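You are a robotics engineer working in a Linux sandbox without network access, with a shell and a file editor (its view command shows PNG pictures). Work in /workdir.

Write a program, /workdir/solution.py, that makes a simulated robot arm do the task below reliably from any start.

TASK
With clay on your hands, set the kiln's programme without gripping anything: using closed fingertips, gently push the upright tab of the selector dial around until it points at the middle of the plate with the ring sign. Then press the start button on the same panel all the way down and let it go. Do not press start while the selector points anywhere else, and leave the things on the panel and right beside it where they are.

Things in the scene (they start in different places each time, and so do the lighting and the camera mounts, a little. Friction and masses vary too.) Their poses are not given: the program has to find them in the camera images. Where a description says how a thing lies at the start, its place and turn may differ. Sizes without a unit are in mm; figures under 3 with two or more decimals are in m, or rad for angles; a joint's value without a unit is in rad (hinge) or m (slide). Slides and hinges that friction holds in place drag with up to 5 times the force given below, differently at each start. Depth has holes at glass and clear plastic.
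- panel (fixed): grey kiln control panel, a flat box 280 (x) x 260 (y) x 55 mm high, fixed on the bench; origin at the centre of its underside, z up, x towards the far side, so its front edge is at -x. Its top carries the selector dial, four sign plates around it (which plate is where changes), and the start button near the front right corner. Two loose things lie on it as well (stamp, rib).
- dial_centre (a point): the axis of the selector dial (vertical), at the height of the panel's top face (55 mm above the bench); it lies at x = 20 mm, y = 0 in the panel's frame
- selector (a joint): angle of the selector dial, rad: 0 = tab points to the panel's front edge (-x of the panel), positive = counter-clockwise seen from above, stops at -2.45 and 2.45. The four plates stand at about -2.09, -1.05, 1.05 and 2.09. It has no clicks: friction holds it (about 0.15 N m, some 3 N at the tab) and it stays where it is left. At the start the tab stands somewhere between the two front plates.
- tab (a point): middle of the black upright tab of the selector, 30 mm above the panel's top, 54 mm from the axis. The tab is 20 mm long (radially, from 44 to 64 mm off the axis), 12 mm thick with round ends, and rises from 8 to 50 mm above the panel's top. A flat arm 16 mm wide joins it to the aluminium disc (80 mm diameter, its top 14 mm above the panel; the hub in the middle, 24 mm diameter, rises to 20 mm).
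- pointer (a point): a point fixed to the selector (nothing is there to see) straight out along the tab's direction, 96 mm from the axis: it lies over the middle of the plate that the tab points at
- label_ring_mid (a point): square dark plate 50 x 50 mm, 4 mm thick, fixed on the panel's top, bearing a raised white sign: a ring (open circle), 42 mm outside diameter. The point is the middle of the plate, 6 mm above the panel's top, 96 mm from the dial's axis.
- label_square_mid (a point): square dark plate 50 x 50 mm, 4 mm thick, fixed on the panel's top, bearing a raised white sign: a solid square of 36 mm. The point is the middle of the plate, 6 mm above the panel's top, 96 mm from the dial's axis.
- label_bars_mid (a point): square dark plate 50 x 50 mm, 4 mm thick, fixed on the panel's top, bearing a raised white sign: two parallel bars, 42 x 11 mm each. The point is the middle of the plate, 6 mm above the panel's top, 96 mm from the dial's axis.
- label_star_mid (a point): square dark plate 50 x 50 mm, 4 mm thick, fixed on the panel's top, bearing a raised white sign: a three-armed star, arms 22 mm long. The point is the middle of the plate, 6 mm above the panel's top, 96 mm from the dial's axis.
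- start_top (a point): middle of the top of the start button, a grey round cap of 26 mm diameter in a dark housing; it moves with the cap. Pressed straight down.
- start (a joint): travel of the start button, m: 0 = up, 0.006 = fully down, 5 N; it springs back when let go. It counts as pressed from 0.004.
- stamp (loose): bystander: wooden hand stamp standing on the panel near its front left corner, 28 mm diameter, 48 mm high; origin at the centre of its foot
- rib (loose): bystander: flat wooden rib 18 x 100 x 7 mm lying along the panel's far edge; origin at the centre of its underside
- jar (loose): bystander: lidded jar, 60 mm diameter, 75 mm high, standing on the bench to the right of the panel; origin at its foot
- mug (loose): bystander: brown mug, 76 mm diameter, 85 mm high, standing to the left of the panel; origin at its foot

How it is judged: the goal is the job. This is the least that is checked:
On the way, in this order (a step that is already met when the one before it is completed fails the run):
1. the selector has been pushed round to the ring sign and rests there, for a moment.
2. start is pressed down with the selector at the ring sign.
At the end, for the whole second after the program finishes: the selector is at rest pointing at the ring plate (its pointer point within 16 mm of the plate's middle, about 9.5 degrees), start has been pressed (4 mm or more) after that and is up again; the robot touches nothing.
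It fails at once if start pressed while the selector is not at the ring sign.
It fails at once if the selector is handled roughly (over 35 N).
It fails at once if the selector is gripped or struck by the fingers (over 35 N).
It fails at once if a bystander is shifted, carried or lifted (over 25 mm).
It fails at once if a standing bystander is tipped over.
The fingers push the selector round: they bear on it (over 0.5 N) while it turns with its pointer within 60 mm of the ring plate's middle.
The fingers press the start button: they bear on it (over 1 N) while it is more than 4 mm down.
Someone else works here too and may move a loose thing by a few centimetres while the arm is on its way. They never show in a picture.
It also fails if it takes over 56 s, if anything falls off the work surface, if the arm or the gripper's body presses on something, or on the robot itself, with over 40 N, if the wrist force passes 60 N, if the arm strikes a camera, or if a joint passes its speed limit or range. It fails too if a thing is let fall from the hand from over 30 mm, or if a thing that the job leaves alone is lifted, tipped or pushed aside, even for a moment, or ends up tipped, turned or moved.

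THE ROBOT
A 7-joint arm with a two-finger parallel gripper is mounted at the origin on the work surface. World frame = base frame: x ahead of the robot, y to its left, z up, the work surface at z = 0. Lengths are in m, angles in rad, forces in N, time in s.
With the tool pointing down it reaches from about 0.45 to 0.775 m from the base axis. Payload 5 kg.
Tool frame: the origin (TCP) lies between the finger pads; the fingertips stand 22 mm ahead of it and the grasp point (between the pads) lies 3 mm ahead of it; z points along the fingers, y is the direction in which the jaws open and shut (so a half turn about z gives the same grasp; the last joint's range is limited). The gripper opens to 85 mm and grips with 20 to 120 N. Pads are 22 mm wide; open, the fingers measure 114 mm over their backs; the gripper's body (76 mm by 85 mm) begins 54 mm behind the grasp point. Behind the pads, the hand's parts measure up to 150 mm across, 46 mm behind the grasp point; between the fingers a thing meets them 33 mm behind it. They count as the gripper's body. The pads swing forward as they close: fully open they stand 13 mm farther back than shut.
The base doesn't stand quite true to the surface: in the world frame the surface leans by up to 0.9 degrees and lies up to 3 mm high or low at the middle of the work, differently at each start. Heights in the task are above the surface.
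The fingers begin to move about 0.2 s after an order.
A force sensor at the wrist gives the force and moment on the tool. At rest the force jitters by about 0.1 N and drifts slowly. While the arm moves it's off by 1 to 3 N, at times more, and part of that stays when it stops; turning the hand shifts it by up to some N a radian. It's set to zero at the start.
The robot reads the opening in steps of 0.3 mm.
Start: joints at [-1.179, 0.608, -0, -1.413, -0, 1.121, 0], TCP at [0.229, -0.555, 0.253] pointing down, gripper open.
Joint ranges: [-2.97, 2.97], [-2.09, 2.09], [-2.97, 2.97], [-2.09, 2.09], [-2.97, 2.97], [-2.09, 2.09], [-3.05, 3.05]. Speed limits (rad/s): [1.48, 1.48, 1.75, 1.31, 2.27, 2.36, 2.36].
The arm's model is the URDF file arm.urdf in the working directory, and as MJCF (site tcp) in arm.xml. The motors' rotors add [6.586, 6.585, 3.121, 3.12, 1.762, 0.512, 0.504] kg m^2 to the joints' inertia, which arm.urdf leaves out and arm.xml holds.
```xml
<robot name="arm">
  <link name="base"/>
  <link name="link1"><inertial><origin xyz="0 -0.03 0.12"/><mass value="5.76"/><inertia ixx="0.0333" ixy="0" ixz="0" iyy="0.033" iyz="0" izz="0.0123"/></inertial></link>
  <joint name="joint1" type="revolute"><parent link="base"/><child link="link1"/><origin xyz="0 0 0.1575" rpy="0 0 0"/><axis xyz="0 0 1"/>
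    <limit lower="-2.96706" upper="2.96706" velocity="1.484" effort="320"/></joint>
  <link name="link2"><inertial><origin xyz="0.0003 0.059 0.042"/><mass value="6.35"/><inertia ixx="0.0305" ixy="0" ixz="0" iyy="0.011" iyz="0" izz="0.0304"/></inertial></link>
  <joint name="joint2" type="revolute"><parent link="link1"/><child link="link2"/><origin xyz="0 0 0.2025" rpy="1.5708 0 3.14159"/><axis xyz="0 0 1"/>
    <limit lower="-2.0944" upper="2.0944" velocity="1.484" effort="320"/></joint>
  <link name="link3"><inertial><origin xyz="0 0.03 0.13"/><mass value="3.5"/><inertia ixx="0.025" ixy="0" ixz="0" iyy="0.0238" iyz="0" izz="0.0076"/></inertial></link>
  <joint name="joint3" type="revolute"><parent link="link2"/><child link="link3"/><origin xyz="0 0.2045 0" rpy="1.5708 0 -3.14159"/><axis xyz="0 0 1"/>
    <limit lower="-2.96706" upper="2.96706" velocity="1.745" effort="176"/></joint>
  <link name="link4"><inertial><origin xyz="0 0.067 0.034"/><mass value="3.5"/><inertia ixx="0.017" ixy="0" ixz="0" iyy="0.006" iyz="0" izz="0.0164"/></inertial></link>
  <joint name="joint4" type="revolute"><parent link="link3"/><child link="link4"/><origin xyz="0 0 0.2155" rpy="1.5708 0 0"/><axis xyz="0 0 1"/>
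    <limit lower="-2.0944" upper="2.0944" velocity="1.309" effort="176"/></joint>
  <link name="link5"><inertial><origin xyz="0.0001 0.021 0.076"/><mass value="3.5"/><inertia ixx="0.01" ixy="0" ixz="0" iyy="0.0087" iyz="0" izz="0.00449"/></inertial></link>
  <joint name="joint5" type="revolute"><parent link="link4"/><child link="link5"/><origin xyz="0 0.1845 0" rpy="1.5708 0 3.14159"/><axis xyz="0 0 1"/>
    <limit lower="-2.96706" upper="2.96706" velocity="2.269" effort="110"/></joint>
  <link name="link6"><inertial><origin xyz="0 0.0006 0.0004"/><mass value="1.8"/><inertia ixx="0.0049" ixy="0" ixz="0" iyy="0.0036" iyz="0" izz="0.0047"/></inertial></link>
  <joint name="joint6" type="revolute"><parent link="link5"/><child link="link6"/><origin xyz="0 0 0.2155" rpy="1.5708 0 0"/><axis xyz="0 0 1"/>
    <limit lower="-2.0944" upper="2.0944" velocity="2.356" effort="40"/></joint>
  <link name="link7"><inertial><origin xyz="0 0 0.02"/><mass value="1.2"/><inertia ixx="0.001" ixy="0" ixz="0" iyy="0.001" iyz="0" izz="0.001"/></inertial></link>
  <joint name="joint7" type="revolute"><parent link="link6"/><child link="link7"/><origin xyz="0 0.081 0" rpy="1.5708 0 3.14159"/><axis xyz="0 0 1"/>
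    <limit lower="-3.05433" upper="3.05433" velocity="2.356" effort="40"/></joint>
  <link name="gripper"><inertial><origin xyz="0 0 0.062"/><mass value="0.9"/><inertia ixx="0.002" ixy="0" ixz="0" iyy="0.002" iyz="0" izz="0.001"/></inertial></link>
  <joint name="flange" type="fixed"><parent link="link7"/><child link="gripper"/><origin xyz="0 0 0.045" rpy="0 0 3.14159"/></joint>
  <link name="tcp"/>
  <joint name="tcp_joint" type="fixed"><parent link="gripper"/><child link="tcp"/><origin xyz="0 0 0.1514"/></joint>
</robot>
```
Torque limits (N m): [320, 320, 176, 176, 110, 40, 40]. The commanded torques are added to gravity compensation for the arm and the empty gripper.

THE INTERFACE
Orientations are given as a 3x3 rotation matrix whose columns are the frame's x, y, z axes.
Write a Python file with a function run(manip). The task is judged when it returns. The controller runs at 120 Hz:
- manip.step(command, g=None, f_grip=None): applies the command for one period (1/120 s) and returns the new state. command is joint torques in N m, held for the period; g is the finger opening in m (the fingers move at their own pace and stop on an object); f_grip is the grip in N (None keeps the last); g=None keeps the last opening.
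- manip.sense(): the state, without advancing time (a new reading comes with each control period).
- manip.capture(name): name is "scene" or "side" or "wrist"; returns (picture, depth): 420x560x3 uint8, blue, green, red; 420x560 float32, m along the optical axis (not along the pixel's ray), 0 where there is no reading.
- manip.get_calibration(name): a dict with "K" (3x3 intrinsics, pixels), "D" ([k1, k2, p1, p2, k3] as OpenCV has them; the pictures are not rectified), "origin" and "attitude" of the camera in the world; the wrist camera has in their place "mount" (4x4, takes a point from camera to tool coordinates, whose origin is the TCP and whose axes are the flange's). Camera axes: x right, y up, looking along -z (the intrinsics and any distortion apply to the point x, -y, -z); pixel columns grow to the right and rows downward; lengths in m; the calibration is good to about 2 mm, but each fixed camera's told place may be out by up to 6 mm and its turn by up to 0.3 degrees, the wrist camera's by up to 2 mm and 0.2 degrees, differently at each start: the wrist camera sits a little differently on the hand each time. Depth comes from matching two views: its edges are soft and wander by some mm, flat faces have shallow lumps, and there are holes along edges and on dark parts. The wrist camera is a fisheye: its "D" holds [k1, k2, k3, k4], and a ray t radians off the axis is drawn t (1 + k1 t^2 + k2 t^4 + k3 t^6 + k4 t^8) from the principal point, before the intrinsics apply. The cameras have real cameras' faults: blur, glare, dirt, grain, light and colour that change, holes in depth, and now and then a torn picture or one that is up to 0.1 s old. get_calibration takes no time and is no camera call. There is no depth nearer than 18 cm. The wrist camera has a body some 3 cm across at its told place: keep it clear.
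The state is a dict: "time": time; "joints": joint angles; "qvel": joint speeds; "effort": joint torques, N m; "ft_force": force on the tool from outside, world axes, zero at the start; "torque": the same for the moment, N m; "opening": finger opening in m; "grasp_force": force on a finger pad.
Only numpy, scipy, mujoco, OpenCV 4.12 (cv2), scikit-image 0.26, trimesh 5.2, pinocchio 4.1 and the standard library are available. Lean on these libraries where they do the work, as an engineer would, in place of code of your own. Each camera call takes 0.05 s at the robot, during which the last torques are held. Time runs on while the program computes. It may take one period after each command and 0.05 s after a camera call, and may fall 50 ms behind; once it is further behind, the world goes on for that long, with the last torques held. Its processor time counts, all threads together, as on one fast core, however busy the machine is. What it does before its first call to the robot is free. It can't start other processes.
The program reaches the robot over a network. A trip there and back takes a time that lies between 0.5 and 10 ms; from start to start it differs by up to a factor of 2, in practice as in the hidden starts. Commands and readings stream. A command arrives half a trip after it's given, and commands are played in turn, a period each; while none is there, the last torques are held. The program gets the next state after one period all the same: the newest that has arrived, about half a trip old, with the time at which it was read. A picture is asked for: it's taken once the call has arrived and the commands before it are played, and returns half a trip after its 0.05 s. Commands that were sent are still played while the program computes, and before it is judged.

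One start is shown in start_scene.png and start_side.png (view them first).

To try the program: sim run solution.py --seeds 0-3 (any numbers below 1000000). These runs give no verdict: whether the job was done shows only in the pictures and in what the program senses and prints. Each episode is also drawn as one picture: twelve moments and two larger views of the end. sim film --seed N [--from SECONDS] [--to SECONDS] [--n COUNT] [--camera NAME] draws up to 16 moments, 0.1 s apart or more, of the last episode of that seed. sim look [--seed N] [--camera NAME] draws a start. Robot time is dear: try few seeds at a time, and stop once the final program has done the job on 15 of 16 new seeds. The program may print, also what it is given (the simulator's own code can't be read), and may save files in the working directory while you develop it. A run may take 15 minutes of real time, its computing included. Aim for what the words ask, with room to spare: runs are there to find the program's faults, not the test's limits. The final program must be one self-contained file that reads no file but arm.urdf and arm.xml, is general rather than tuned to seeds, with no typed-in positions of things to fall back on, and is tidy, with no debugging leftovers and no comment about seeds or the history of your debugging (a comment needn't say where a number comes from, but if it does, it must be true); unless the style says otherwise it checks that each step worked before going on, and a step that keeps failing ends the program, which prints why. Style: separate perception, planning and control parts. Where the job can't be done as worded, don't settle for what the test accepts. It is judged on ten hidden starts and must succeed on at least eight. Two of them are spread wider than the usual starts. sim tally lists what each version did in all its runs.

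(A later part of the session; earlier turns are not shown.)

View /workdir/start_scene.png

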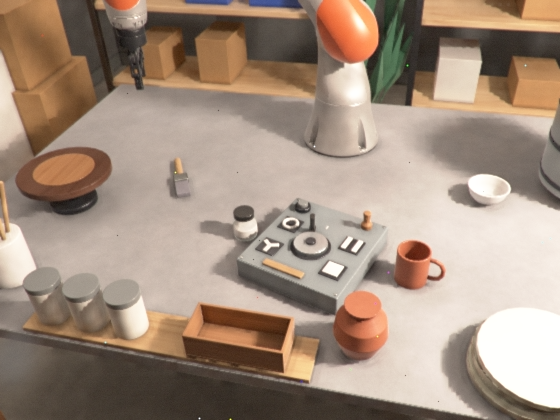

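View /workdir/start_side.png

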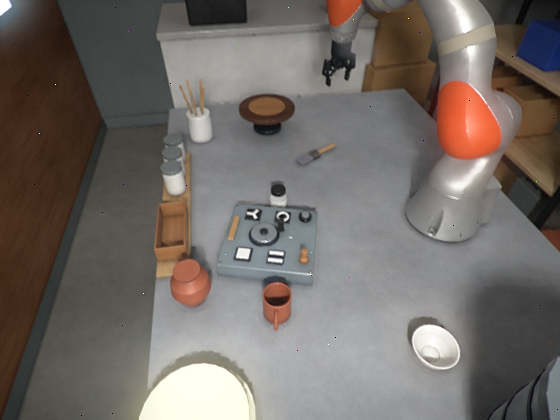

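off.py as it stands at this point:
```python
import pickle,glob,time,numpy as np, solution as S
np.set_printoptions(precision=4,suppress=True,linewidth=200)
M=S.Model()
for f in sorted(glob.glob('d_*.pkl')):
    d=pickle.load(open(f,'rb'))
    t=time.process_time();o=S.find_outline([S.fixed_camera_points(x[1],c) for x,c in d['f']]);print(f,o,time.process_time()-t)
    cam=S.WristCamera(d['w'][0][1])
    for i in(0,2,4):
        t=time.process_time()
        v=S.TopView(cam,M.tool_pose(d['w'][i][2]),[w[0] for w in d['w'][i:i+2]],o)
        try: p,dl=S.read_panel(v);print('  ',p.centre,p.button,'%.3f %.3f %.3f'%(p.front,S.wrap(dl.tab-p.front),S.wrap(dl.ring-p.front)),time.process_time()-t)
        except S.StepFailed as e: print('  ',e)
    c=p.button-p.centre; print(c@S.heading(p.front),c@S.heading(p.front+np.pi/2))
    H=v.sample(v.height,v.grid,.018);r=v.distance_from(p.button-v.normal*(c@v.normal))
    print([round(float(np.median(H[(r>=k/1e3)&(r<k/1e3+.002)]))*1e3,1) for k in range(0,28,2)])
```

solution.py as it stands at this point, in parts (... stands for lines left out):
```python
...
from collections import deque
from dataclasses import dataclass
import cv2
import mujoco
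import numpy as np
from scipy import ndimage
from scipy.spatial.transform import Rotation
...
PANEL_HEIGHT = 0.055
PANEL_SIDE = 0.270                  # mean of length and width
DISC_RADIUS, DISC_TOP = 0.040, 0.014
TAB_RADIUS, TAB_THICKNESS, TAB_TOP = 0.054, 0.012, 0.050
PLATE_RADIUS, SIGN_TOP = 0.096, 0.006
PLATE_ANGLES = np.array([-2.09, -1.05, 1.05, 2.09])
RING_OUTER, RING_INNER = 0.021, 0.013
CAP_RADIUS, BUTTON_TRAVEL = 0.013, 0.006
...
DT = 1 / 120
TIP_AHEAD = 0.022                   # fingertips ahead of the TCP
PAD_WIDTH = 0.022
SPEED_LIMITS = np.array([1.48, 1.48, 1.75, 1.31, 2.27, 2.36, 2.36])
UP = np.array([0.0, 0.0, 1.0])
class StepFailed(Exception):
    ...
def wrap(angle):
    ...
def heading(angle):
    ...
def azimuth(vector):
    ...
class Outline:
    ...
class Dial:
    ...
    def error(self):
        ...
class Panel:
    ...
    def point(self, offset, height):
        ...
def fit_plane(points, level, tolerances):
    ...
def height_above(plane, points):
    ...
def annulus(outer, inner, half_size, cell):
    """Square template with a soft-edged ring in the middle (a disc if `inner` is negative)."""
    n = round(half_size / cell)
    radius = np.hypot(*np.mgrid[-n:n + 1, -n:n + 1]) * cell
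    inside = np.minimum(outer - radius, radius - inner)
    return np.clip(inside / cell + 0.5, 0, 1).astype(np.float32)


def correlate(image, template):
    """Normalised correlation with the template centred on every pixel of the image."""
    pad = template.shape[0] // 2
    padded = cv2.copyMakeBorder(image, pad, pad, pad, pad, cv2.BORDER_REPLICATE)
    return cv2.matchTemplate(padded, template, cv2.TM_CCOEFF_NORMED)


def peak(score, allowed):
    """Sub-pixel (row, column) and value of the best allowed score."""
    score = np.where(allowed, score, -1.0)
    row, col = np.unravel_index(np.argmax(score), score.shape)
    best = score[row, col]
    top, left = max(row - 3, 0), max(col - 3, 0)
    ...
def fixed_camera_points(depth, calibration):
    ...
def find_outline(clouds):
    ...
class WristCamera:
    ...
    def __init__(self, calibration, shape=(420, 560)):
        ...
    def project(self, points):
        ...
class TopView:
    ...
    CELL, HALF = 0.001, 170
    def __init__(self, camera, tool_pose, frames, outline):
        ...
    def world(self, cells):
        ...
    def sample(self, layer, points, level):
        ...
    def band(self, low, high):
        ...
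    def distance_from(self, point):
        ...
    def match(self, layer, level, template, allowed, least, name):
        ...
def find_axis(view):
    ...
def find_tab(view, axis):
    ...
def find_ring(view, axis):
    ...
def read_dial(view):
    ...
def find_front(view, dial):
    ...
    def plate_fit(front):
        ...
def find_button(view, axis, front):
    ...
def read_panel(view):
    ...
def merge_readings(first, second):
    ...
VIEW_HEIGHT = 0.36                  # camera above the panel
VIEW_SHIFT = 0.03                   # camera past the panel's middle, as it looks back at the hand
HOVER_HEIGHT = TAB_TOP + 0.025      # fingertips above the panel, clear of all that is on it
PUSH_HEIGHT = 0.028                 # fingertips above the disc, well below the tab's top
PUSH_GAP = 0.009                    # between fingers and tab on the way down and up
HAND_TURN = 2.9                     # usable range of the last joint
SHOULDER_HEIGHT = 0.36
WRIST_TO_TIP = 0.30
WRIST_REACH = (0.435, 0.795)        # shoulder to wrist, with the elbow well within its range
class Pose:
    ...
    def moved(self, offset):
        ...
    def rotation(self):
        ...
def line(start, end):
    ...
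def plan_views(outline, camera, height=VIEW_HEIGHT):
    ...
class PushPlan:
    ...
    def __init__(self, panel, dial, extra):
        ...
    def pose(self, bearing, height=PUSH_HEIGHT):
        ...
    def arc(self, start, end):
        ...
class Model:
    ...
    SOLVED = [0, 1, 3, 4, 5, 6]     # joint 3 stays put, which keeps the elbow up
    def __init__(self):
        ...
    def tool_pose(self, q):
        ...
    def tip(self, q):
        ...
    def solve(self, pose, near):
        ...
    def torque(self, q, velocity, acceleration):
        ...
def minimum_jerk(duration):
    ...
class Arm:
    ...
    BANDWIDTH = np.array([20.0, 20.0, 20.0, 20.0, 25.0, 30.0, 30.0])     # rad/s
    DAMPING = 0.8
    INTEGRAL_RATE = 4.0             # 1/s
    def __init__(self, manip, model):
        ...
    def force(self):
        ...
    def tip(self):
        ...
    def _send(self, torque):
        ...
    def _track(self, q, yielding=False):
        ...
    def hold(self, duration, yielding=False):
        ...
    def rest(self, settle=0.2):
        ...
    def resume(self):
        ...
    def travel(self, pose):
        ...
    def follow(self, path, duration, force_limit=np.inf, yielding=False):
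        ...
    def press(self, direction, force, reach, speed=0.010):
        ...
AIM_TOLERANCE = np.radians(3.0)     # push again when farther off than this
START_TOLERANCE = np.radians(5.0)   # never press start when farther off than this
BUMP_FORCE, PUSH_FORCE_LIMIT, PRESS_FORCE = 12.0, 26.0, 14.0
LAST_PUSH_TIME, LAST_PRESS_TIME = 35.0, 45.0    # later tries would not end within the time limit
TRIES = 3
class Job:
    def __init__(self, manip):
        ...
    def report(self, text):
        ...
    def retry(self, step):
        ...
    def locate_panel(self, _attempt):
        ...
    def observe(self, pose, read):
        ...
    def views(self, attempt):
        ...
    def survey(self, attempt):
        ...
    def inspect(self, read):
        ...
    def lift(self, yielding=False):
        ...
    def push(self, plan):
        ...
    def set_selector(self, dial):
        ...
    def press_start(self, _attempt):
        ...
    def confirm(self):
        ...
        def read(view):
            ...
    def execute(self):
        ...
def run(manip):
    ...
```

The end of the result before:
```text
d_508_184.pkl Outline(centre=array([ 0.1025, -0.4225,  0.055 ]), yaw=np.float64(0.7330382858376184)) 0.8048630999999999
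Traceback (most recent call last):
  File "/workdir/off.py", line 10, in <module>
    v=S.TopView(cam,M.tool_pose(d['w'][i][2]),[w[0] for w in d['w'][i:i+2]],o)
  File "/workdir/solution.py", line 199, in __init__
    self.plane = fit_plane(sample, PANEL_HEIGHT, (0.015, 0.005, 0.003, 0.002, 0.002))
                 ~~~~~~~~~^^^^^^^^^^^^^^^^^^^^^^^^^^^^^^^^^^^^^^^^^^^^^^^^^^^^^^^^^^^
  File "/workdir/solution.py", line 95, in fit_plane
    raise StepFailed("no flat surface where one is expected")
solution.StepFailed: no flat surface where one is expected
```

```bash
cd /workdir; python - <<'E'
s=open('solution.py').read()
a=s.index('def correlate');b=s.index('def peak')
s=s[:a]+'''def correlate(image, template):
    """Normalised correlation with the template centred on every pixel; blank areas score 0."""
    kernel = (template - template.mean()) / (template.std() * template.size)
    variance = cv2.sqrBoxFilter(image, -1, template.shape) - cv2.blur(image, template.shape) ** 2
    return cv2.filter2D(image, -1, kernel) / np.sqrt(np.maximum(variance, 0.05 * image.var() + 1e-9))


'''+s[b:]
open('solution.py','w').write(s)
E
python off.py; OMP_NUM_THREADS=1 OPENBLAS_NUM_THREADS=1 python off.py | cut -c1-140 | head -4
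```

```text
d_508_184.pkl Outline(centre=array([0.5109, 0.19  , 0.055 ]), yaw=np.float64(0.2617993877991494)) 1.10540059
   [0.5277 0.1957 0.0538] [0.4384 0.0775 0.0762] -2.880 -0.406 1.071 0.30826661999999994
   [0.5281 0.1955 0.0539] [0.4377 0.0775 0.0767] -2.880 -0.423 1.071 0.23940340999999998
   [0.5313 0.1935 0.054 ] [0.4404 0.0756 0.0769] -2.880 -0.406 1.077 0.23711618000000012
0.1183200218878211 0.09031868480897315
[21.9, 22.0, 22.1, 22.0, 21.6, 20.4, 15.8, 12.4, 11.9, 11.0, 5.5, 0.6, 0.1, -0.0]
d_536_-31.pkl Outline(centre=array([ 0.5519, -0.0282,  0.055 ]), yaw=np.float64(-0.5235987755982988)) 1.0347663099999997
   [ 0.569  -0.036   0.0557] [ 0.4227 -0.0566  0.0788] 2.618 0.471 -1.030 0.24727908999999926
   nothing stands in the start button's corner
   [ 0.5698 -0.0354  0.0559] [ 0.4229 -0.0563  0.0787] 2.618 0.476 -1.038 0.28183508000000046
0.11672223792311194 0.09145154311212236
[21.6, 21.8, 22.0, 21.9, 21.7, 20.6, 15.8, 12.3, 11.9, 10.4, 3.6, 0.2, -0.1, -0.1]
d_614_14.pkl Outline(centre=array([0.6195, 0.0141, 0.055 ]), yaw=np.float64(-0.05235987755982989)) 1.0374176880000006
   [0.6387 0.0149 0.0542] [ 0.5128 -0.0643  0.0746] 3.089 -0.607 -2.131 0.2063998869999999
   [0.639  0.0148 0.054 ] [ 0.5142 -0.0644  0.0744] 3.089 -0.624 -2.129 0.22828678099999955
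   [0.6374 0.0168 0.0542] [ 0.5122 -0.0622  0.0748] 3.089 -0.598 -2.136 0.2417007309999999
0.12091141521817825 0.08549860743024747
[22.1, 22.0, 21.9, 22.0, 21.6, 20.2, 16.1, 13.0, 12.2, 11.1, 5.1, 0.7, 0.2, 0.0]
d_508_184.pkl Outline(centre=array([0.5109, 0.19  , 0.055 ]), yaw=np.float64(0.2617993877991494)) 0.531472109
   [0.5277 0.1957 0.0538] [0.4384 0.0775 0.0762] -2.880 -0.406 1.071 0.2893064620000001
   [0.5281 0.1955 0.0539] [0.4377 0.0775 0.0767] -2.880 -0.423 1.071 0.24927993800000015
   [0.5313 0.1935 0.054 ] [0.4404 0.0756 0.0769] -2.880 -0.406 1.077 0.22327146100000017
```

```bash
cd /workdir; mkdir -p logs; cat > mkdev.sh <<'E'
cat solution.py > dev.py
cat >> dev.py <<'P'

_run=run
def run(manip):
    import pickle
    L=[];V=[];F=[]
    s0=Arm._send
    def send(self,t):
        s0(self,t);st=self.state
        L.append(np.r_[st['time'],self.q,st['joints'],t,st['ft_force'],st['opening']])
    Arm._send=send
    i0=TopView.__init__
    def init(self,camera,tool_pose,frames,outline):
        V.append((tool_pose,frames,outline));i0(self,camera,tool_pose,frames,outline)
    TopView.__init__=init
    c0=fixed_camera_points
    def fcp(d,c):
        F.append((d,c));return c0(d,c)
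    globals()['fixed_camera_points']=fcp
    try:_run(manip)
    finally:
        pickle.dump(dict(L=np.array(L),V=[(a,b,(o.centre,o.yaw)) for a,b,o in V],F=F,cal=manip.get_calibration('wrist')),open('logs/%d.pkl'%int(F[0][1]['origin'][0]*1e6),'wb'))
        print('log',int(F[0][1]['origin'][0]*1e6))
P
E
sh mkdev.sh; sim run dev.py --seeds 4,5
```

```text
seed 4: ran (27.84 s, 0.28 s of it while the program computed)
  peaks (forces smoothed over 0.04 s; joint_speed as a share of its limit): {'wrist_N': 14.42, 'joint_speed': 0.7}
  printed:
      7.6 s  dial at [ 0.57  -0.036  0.056], tab at +0.48 rad, ring at -1.03 rad
     18.8 s  push done: tab -0.5 deg from the ring
     24.5 s  start pressed with 10.7 N, 3.4 mm below its top as seen
     26.2 s  done: tab -0.1 deg from the ring, start is up again
    log 1569210
seed 5: ran (27.99 s, 0.22 s of it while the program computed)
  peaks (forces smoothed over 0.04 s; joint_speed as a share of its limit): {'wrist_N': 13.64, 'joint_speed': 0.7}
  printed:
      7.5 s  dial at [0.638 0.016 0.054], tab at -0.61 rad, ring at -2.13 rad
     18.8 s  push done: tab -0.6 deg from the ring
     24.7 s  start pressed with 10.0 N, 4.9 mm below its top as seen
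     26.4 s  done: tab -0.8 deg from the ring, start is up again
    log 1552017
seed 4 drawn, picture: /workdir/pics/film_6_4.png
seed 5 drawn, picture: /workdir/pics/film_6_5.png
2 run
```

View /workdir/pics/film_6_4.png

```bash
cd /workdir; cat > tr.py <<'E'
import pickle,sys,numpy as np,solution as S
np.set_printoptions(precision=1,suppress=True,linewidth=200)
M=S.Model();L=pickle.load(open('logs/%s.pkl'%sys.argv[1],'rb'))['L'];a,b,n=map(float,sys.argv[2:5])
for r in L[(L[:,0]>a)&(L[:,0]<b)][::int(n)]:
    p=M.tip(r[8:15]);print('%.2f'%r[0],p*1e3,(M.tip(r[1:8])-p)*1e3,r[22:25],'%.1f'%(r[25]*1e3))
E
python tr.py 1569210 9 17 24; echo; python tr.py 1569210 21.2 23.8 5; echo; python tr.py 1552017 21.4 24 5
```

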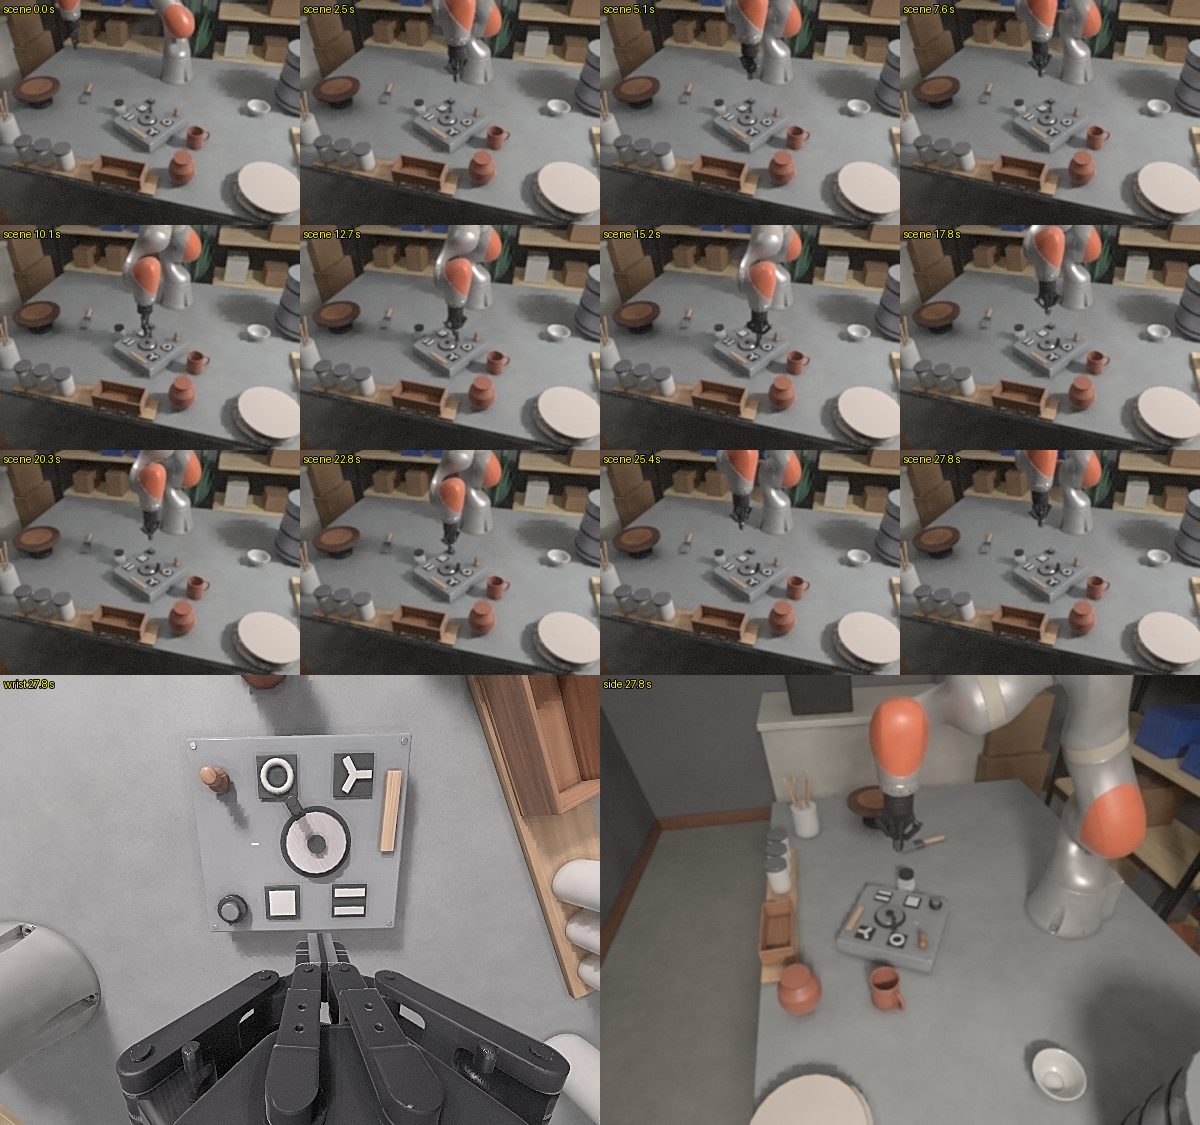

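```text
9.01 [518.8 -58.9 131.1] [-0.1 -0.1 -0. ] [ 6.9  3.3 -0.1] 0.0
9.21 [518.8 -59.  127.6] [-0.   0.  -0.1] [6.9 3.7 1.4] 0.0
9.41 [518.7 -59.  118.8] [-0. -0. -0.] [7.  4.1 0.4] 0.0
9.61 [518.6 -59.  106.7] [-0.  0.  0.] [7.7 2.9 0.1] 0.0
9.81 [518.4 -59.   95. ] [ 0. -0.  0.] [ 7.4  2.8 -0. ] 0.0
10.01 [518.4 -59.1  87.1] [0. 0. 0.] [ 6.9  3.3 -0.1] 0.0
10.21 [518.4 -59.1  84.4] [-0.  0.  0.] [7.2 3.5 0.2] 0.0
10.41 [518.4 -59.1  84.3] [-0.  0. -0.] [ 6.4  3.5 -0.1] 0.0
10.61 [518.3 -58.8  84.3] [-0.1 -0.1 -0. ] [6.9 3.7 0.4] 0.0
10.81 [517.9 -58.1  84.3] [0.  0.1 0. ] [ 6.9  2.8 -0.2] 0.0
11.01 [517.2 -56.4  84.3] [ 0.  0. -0.] [6.8 3.6 0.3] 0.0
11.21 [516.3 -53.9  84.3] [-0.  0. -0.] [6.7 2.9 0.3] 0.0
11.41 [515.2 -50.3  84.3] [-0. -0.  0.] [ 6.9  1.  -0.5] 0.0
11.61 [514.2 -46.2  84.3] [0.  0.6 0. ] [ 6.8 -0.6  0.3] 0.0
11.81 [513.5 -40.1  84.3] [0.1 0.2 0. ] [ 7.4 -1.3  0.2] 0.0
12.01 [513.3 -33.4  84.2] [0.1 0.1 0. ] [ 6.9 -2.7  0. ] 0.0
12.21 [514.1 -26.2  84.2] [0.1 0.  0. ] [ 5.8 -2.2 -0.2] 0.0
12.41 [515.8 -18.8  84.1] [ 0.2 -0.   0. ] [ 5.7 -3.2 -0.4] 0.0
12.61 [518.6 -11.5  84.1] [ 0.2 -0.1  0.1] [ 5.2 -2.1 -0.1] 0.0
12.81 [522.3  -4.7  84. ] [ 0.3 -0.1  0.1] [ 4.6 -3.1  0.2] 0.0
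13.01 [526.8   1.3  84. ] [ 0.3 -0.2  0.1] [ 3.6 -2.2  1. ] 0.0
13.21 [531.7   6.4  83.9] [ 0.2 -0.3  0.1] [ 2.9 -0.9 -0.6] 0.0
13.41 [536.5  10.4  83.9] [ 0.2 -0.3  0.1] [ 1.3 -0.2 -0.3] 0.0
13.61 [541.1  13.4  83.8] [ 0.2 -0.4  0.1] [ 1.1  0.3 -0.7] 0.0
13.81 [545.   15.4  83.8] [ 0.1 -0.4  0. ] [ 0.8  0.8 -0.6] 0.0
14.01 [548.1  16.7  83.8] [ 0.  -0.3  0. ] [0.5 2.1 0.2] 0.0
14.21 [550.3  17.4  83.8] [-0.1 -0.1 -0. ] [ 0.7  1.8 -0.4] 0.0
14.41 [551.5  17.8  83.8] [-0.1 -0.1 -0. ] [ 1.   1.5 -0.6] 0.0
14.61 [552.1  17.9  83.8] [-0.1 -0.  -0. ] [ 0.8  1.7 -0. ] 0.0
14.81 [552.2  18.   83.8] [-0.1 -0.  -0. ] [ 0.7  1.3 -0.2] 0.0
15.01 [552.2  17.9  83.8] [-0.1  0.1 -0. ] [1.  1.2 0.4] 0.0
15.21 [552.2  17.9  83.8] [-0.1  0.1 -0. ] [ 1.5  0.9 -0.1] 0.0
15.41 [552.2  17.8  83.8] [-0.1  0.1 -0.1] [ 1.7  0.7 -0.3] 0.0
15.61 [551.6  16.9  84. ] [-0.9  0.5 -0.2] [ 4.5 -1.3  0.2] 0.0
15.81 [547.8  15.9  83.9] [-0.3  0.2 -0.1] [ 3.9 -1.2  0.2] 0.0
16.01 [544.5  14.6  83.9] [-0.1  0.1 -0.1] [ 4.5 -2.1 -0.3] 0.0
16.21 [543.5  14.2  83.9] [-0.  0. -0.] [ 4.2 -1.2  0.1] 0.0
16.41 [543.5  14.2  86. ] [0.  0.  0.1] [ 4.3 -0.9 -0.8] 0.0
16.61 [543.5  14.3  99.3] [ 0.  -0.   0.1] [ 5.8 -2.8 -0.7] 0.0
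16.81 [543.5  14.2 118.4] [-0.   0.  -0.1] [ 4.6 -1.   1. ] 0.0

21.21 [423.6 -56.6  84.7] [-0.  0.  0.] [ 6.8  0.9 -0.2] 0.0
21.25 [423.6 -56.6  84.5] [-0.  0.  0.] [6.7 1.  0.3] 0.0
21.29 [423.5 -56.5  84.4] [ 0. -0.  0.] [6.6 0.7 0.5] 0.0
21.33 [423.6 -56.5  84.5] [-0. -0. -0.] [6.8 1.  0.3] 0.0
21.38 [423.5 -56.5  84.5] [ 0. -0. -0.] [6.6 0.9 0.4] 0.0
21.42 [423.5 -56.5  84.5] [ 0. -0. -0.] [6.8 0.9 0.3] 0.0
21.46 [423.6 -56.5  84.5] [-0. -0. -0.] [6.9 1.  0.2] 0.0
21.50 [423.5 -56.5  84.4] [ 0. -0.  0.] [6.7 1.  0.3] 0.0
21.54 [423.5 -56.5  84.2] [ 0. -0. -0.] [ 6.3  1.3 -1.7] 0.0
21.58 [423.5 -56.5  83.8] [ 0. -0. -0.] [6.7 1.1 0.9] 0.0
21.62 [423.5 -56.5  83.4] [-0. -0. -0.] [6.8 1.4 0.5] 0.0
21.67 [423.6 -56.5  83. ] [-0.  -0.  -0.1] [6.7 1.2 0.5] 0.0
21.71 [423.5 -56.5  82.6] [ 0. -0. -0.] [7.2 1.3 0.7] 0.0
21.75 [423.5 -56.5  82.1] [-0. -0. -0.] [6.7 1.4 0.5] 0.0
21.79 [423.5 -56.5  81.7] [ 0. -0. -0.] [7.  1.3 0.5] 0.0
21.83 [423.5 -56.5  81.3] [ 0. -0. -0.] [6.6 1.3 0.3] 0.0
21.88 [423.5 -56.6  80.9] [-0.  0. -0.] [6.4 1.3 1.6] -0.0
21.92 [423.5 -56.5  80.5] [-0.  -0.  -0.1] [6.2 1.2 2.1] -0.0
21.96 [423.5 -56.6  80.1] [-0.  -0.  -0.1] [6.5 1.4 2.6] -0.0
22.00 [423.5 -56.6  79.7] [-0.  -0.  -0.1] [6.8 1.4 2.6] -0.0
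22.04 [423.5 -56.6  79.3] [-0.  -0.  -0.1] [6.8 2.  2.6] -0.0
22.08 [423.5 -56.6  78.9] [-0.  -0.  -0.1] [6.4 1.6 3.1] -0.0
22.12 [423.5 -56.6  78.5] [-0.   0.  -0.2] [6.6 1.6 2.9] -0.0
22.17 [423.5 -56.6  78.1] [-0.  -0.  -0.1] [6.6 1.4 3.1] -0.0
22.21 [423.5 -56.6  77.7] [-0.  -0.  -0.2] [6.7 1.6 3.1] -0.0
22.25 [423.5 -56.6  77.3] [-0.  -0.  -0.2] [6.6 1.7 3.7] -0.0
22.29 [423.5 -56.6  76.9] [-0.   0.  -0.2] [6.7 1.4 3.7] -0.0
22.33 [423.5 -56.6  76.5] [-0.   0.  -0.2] [6.4 1.5 3.8] -0.0
22.38 [423.5 -56.6  76.1] [-0.  -0.  -0.2] [6.5 1.3 4.6] -0.0
22.42 [423.5 -56.6  75.7] [-0.   0.  -0.2] [6.2 1.7 4.5] -0.0
22.46 [423.5 -56.6  75.3] [-0.1  0.  -0.3] [5.9 2.  4.7] -0.0
22.50 [423.6 -56.6  74.9] [-0.1  0.  -0.3] [ 4.9  1.3 15.8] -0.0
22.54 [423.6 -56.6  75. ] [-0.2  0.  -0.6] [ 3.6  2.2 14.3] -0.0
22.58 [423.6 -56.6  75.1] [-0.1  0.  -0.6] [4.9 1.1 9. ] -0.0
22.62 [423.6 -56.6  75.1] [-0.1  0.  -0.6] [ 4.6  1.4 10.8] -0.0
22.67 [423.6 -56.6  75. ] [-0.1  0.  -0.6] [ 4.8  1.6 10.8] -0.0
22.71 [423.6 -56.6  75. ] [-0.1  0.  -0.6] [ 4.8  1.4 10.9] -0.0
22.75 [423.6 -56.6  75. ] [-0.1  0.  -0.6] [ 4.7  1.6 11.2] -0.0
22.79 [423.6 -56.6  75. ] [-0.1  0.  -0.6] [ 4.5  1.7 11. ] -0.0
22.83 [423.6 -56.6  75. ] [-0.1  0.  -0.6] [ 4.6  1.8 11. ] -0.0
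22.88 [423.6 -56.6  75. ] [-0.1  0.  -0.6] [ 4.7  1.6 10.8] -0.0
22.92 [423.6 -56.6  75. ] [-0.1  0.  -0.6] [ 4.9  1.5 11.1] -0.0
22.96 [423.6 -56.6  75. ] [-0.1  0.  -0.6] [ 5.   1.4 10.1] -0.0
23.00 [423.5 -56.6  75.1] [-0.1  0.  -0.5] [5.3 1.7 6.4] -0.0
23.04 [423.5 -56.6  75.3] [-0.1  0.  -0.4] [6.2 1.7 4.7] -0.0
23.08 [423.5 -56.6  75.7] [-0.1  0.  -0.3] [5.6 1.5 4.2] -0.0
23.12 [423.5 -56.6  76.3] [-0.1  0.  -0.2] [5.9 1.7 3.7] -0.0
23.17 [423.5 -56.6  77.1] [-0.1 -0.  -0.2] [6.1 1.7 3.4] -0.0
23.21 [423.5 -56.6  78.1] [-0.  -0.  -0.2] [6.1 1.8 3.2] -0.0
23.25 [423.5 -56.6  79.2] [-0.  -0.  -0.2] [6.  1.5 2.8] -0.0
23.29 [423.5 -56.6  80.3] [-0.  -0.  -0.2] [6.3 1.5 2.1] -0.0
23.33 [423.5 -56.5  81.3] [-0.  -0.  -0.1] [6.7 0.9 0.4] -0.0
23.38 [423.5 -56.5  82.3] [-0.  -0.1 -0.1] [ 6.8  0.8 -0.1] -0.0
23.42 [423.5 -56.5  83. ] [ 0. -0. -0.] [ 6.7  1.1 -0.2] 0.0
23.46 [423.5 -56.5  83.7] [ 0. -0. -0.] [6.8 1.1 0.4] 0.0
23.50 [423.6 -56.6  84.1] [-0.  0. -0.] [6.9 1.2 0.3] 0.0
23.54 [423.5 -56.6  84.4] [ 0.  0. -0.] [ 7.   1.2 -0.1] 0.0
23.58 [423.5 -56.5  84.5] [ 0. -0. -0.] [7.1 0.9 0. ] 0.0
23.62 [423.5 -56.6  84.5] [ 0.  0. -0.] [ 7.   0.9 -0. ] 0.0
23.67 [423.5 -56.6  84.5] [0. 0. 0.] [ 6.8  0.7 -0.7] 0.0
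23.71 [423.5 -56.6  84.9] [0. 0. 0.] [ 6.9  0.8 -0.6] 0.0
23.75 [423.5 -56.5  85.6] [ 0. -0.  0.] [ 6.9  1.3 -0.8] 0.0
23.79 [423.5 -56.5  86.9] [ 0.  -0.   0.1] [ 7.2  0.6 -0.7] 0.0

21.41 [512.9 -63.8  80.9] [-0.1 -0.  -0.1] [ 2.2 -0.1  0.6] 0.0
21.45 [512.9 -63.8  80.9] [-0.1 -0.  -0.1] [ 2.2 -0.5  0.2] 0.0
21.49 [512.8 -63.8  80.9] [-0.1 -0.  -0.1] [ 1.8 -0.4  0.7] 0.0
21.53 [512.8 -63.8  80.9] [-0. -0. -0.] [ 1.8 -0.1  0.3] 0.0
21.57 [512.8 -63.8  80.6] [-0.  -0.  -0.1] [ 1.5  0.3 -0.6] 0.0
21.62 [512.8 -63.8  80.2] [ 0. -0. -0.] [ 1.8 -0.4  0.4] 0.0
21.66 [512.8 -63.8  79.8] [-0. -0. -0.] [ 1.9 -0.4  0.4] 0.0
21.70 [512.8 -63.8  79.4] [-0. -0. -0.] [ 1.8 -0.3  0.2] 0.0
21.74 [512.8 -63.8  78.9] [ 0.  0. -0.] [ 1.6 -0.3 -0.2] 0.0
21.78 [512.8 -63.8  78.5] [ 0. -0. -0.] [1.8 0.  0.6] 0.0
21.82 [512.8 -63.8  78.1] [ 0. -0. -0.] [2.4 0.2 0.3] 0.0
21.87 [512.7 -63.8  77.7] [0. 0. 0.] [ 2.   0.1 -0.3] 0.0
21.91 [512.7 -63.8  77.2] [0. 0. 0.] [1.6 0.1 0.1] 0.0
21.95 [512.7 -63.8  76.8] [ 0. -0.  0.] [ 1.9 -0.4 -0.1] 0.0
21.99 [512.8 -63.8  76.4] [0. 0. 0.] [ 1.5 -0.3  0.3] 0.0
22.03 [512.8 -63.8  76. ] [ 0.  0. -0.] [ 1.5 -0.2  1.8] 0.0
22.07 [512.8 -63.7  75.6] [-0.  -0.  -0.1] [ 1.8 -0.6  1.6] 0.0
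22.12 [512.8 -63.7  75.2] [ 0.  -0.  -0.1] [1.5 0.1 1.8] 0.0
22.16 [512.8 -63.8  74.9] [ 0.   0.  -0.1] [1.2 0.4 2.1] 0.0
22.20 [512.8 -63.7  74.5] [ 0.   0.  -0.1] [ 1.5 -0.1  2.1] 0.0
22.24 [512.8 -63.7  74.1] [ 0.   0.  -0.1] [1.4 0.5 2.4] 0.0
22.28 [512.8 -63.7  73.6] [ 0.  -0.  -0.1] [1.1 0.4 2.8] 0.0
22.32 [512.8 -63.7  73.2] [-0.   0.  -0.2] [1.1 0.2 3. ] 0.0
22.37 [512.8 -63.7  72.8] [ 0.  -0.  -0.2] [1.2 0.1 3.7] 0.0
22.41 [512.8 -63.7  72.5] [-0.   0.  -0.2] [1.  0.2 3.9] 0.0
22.45 [512.8 -63.7  72.1] [-0.   0.  -0.2] [0.5 0.  3.9] 0.0
22.49 [512.8 -63.7  71.7] [-0.  -0.  -0.2] [0.5 0.1 4.4] 0.0
22.53 [512.8 -63.7  71.3] [-0.   0.  -0.3] [ 0.3 -0.1  4.2] 0.0
22.57 [512.8 -63.7  70.8] [-0.   0.  -0.3] [ 0.5 -0.3  4.5] 0.0
22.62 [512.8 -63.7  70.5] [-0.  -0.  -0.3] [-0.1  0.2  4.7] 0.0
22.66 [512.8 -63.7  70.1] [-0.   0.  -0.3] [0.2 0.2 5. ] 0.0
22.70 [512.9 -63.7  69.8] [-0.1  0.  -0.5] [-2.2  0.8 17.5] 0.0
22.74 [512.8 -63.7  70. ] [-0.1  0.  -0.7] [-1.5  0.3  9.4] 0.0
22.78 [512.8 -63.7  70. ] [-0.   0.  -0.7] [-0.8  0.5  8.6] 0.0
22.82 [512.8 -63.7  69.9] [-0.1 -0.  -0.7] [-1.1  0.5 10.6] 0.0
22.87 [512.8 -63.7  69.9] [-0.1 -0.  -0.7] [-1.3  0.2 10.2] 0.0
22.91 [512.8 -63.7  69.9] [-0.   0.  -0.7] [-1.1  0.5 10.2] 0.0
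22.95 [512.8 -63.7  70. ] [-0.  -0.  -0.7] [-1.1  0.6  9.8] 0.0
22.99 [512.8 -63.7  70. ] [-0.  -0.  -0.7] [-1.4  0.2 10.1] 0.0
23.03 [512.8 -63.7  70. ] [-0.1  0.  -0.7] [-1.   0.2 10.4] 0.0
23.07 [512.8 -63.7  70. ] [-0.1  0.  -0.7] [-1.2  0.3 10.2] 0.0
23.12 [512.8 -63.7  70. ] [-0.1  0.  -0.7] [-1.2  0.3 10.7] 0.0
23.16 [512.8 -63.7  70. ] [-0.  -0.  -0.7] [-1.1  0.2  8.9] 0.0
23.20 [512.8 -63.7  70.1] [-0.   0.  -0.6] [-0.3  0.2  4.8] 0.0
23.24 [512.8 -63.7  70.3] [-0.   0.  -0.4] [0.1 0.4 4.3] 0.0
23.28 [512.8 -63.7  70.8] [ 0.  -0.  -0.3] [-0.1  0.3  4.1] 0.0
23.32 [512.8 -63.7  71.6] [-0.  -0.  -0.3] [-0.   0.5  3.1] 0.0
23.37 [512.8 -63.7  72.5] [-0.  -0.  -0.2] [ 0.5 -0.6  3.2] 0.0
23.41 [512.8 -63.7  73.7] [-0.   0.  -0.2] [ 0.9 -0.2  2.7] 0.0
23.45 [512.8 -63.7  75. ] [-0.  -0.  -0.2] [ 1.4 -0.1  1.7] 0.0
23.49 [512.8 -63.8  76.2] [ 0.   0.  -0.1] [ 1.2 -0.1  0.7] 0.0
23.53 [512.8 -63.8  77.4] [ 0.  -0.  -0.1] [ 1.1  0.4 -0.4] 0.0
23.57 [512.8 -63.8  78.4] [ 0.  0. -0.] [ 1.1 -0.4  0.1] 0.0
23.62 [512.8 -63.8  79.4] [ 0.  0. -0.] [ 1.  -0.2 -0.2] 0.0
23.66 [512.8 -63.9  80.1] [ 0.   0.1 -0. ] [ 1.5 -0.2 -0.2] 0.0
23.70 [512.8 -63.9  80.5] [ 0.  0. -0.] [ 1.1 -0.7 -0.2] 0.0
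23.74 [512.8 -63.8  80.8] [ 0.  0. -0.] [ 1.2 -0.4 -0.1] 0.0
23.78 [512.8 -63.9  80.8] [ 0.  0. -0.] [ 1.4 -0.5 -0.2] 0.0
23.82 [512.8 -63.8  80.8] [ 0. -0. -0.] [ 1.4 -0.2  0.1] 0.0
23.87 [512.8 -63.8  81. ] [-0.  0. -0.] [ 1.3 -0.4 -0.5] 0.0
23.91 [512.8 -63.8  81.4] [0. 0. 0.] [ 1.4 -0.  -0.4] 0.0
23.95 [512.8 -63.8  82.2] [ 0.  -0.   0.1] [ 0.8 -0.6 -0.8] 0.0
23.99 [512.8 -63.8  83.6] [ 0.  -0.   0.1] [ 1.6 -0.3 -0.9] 0.0
```

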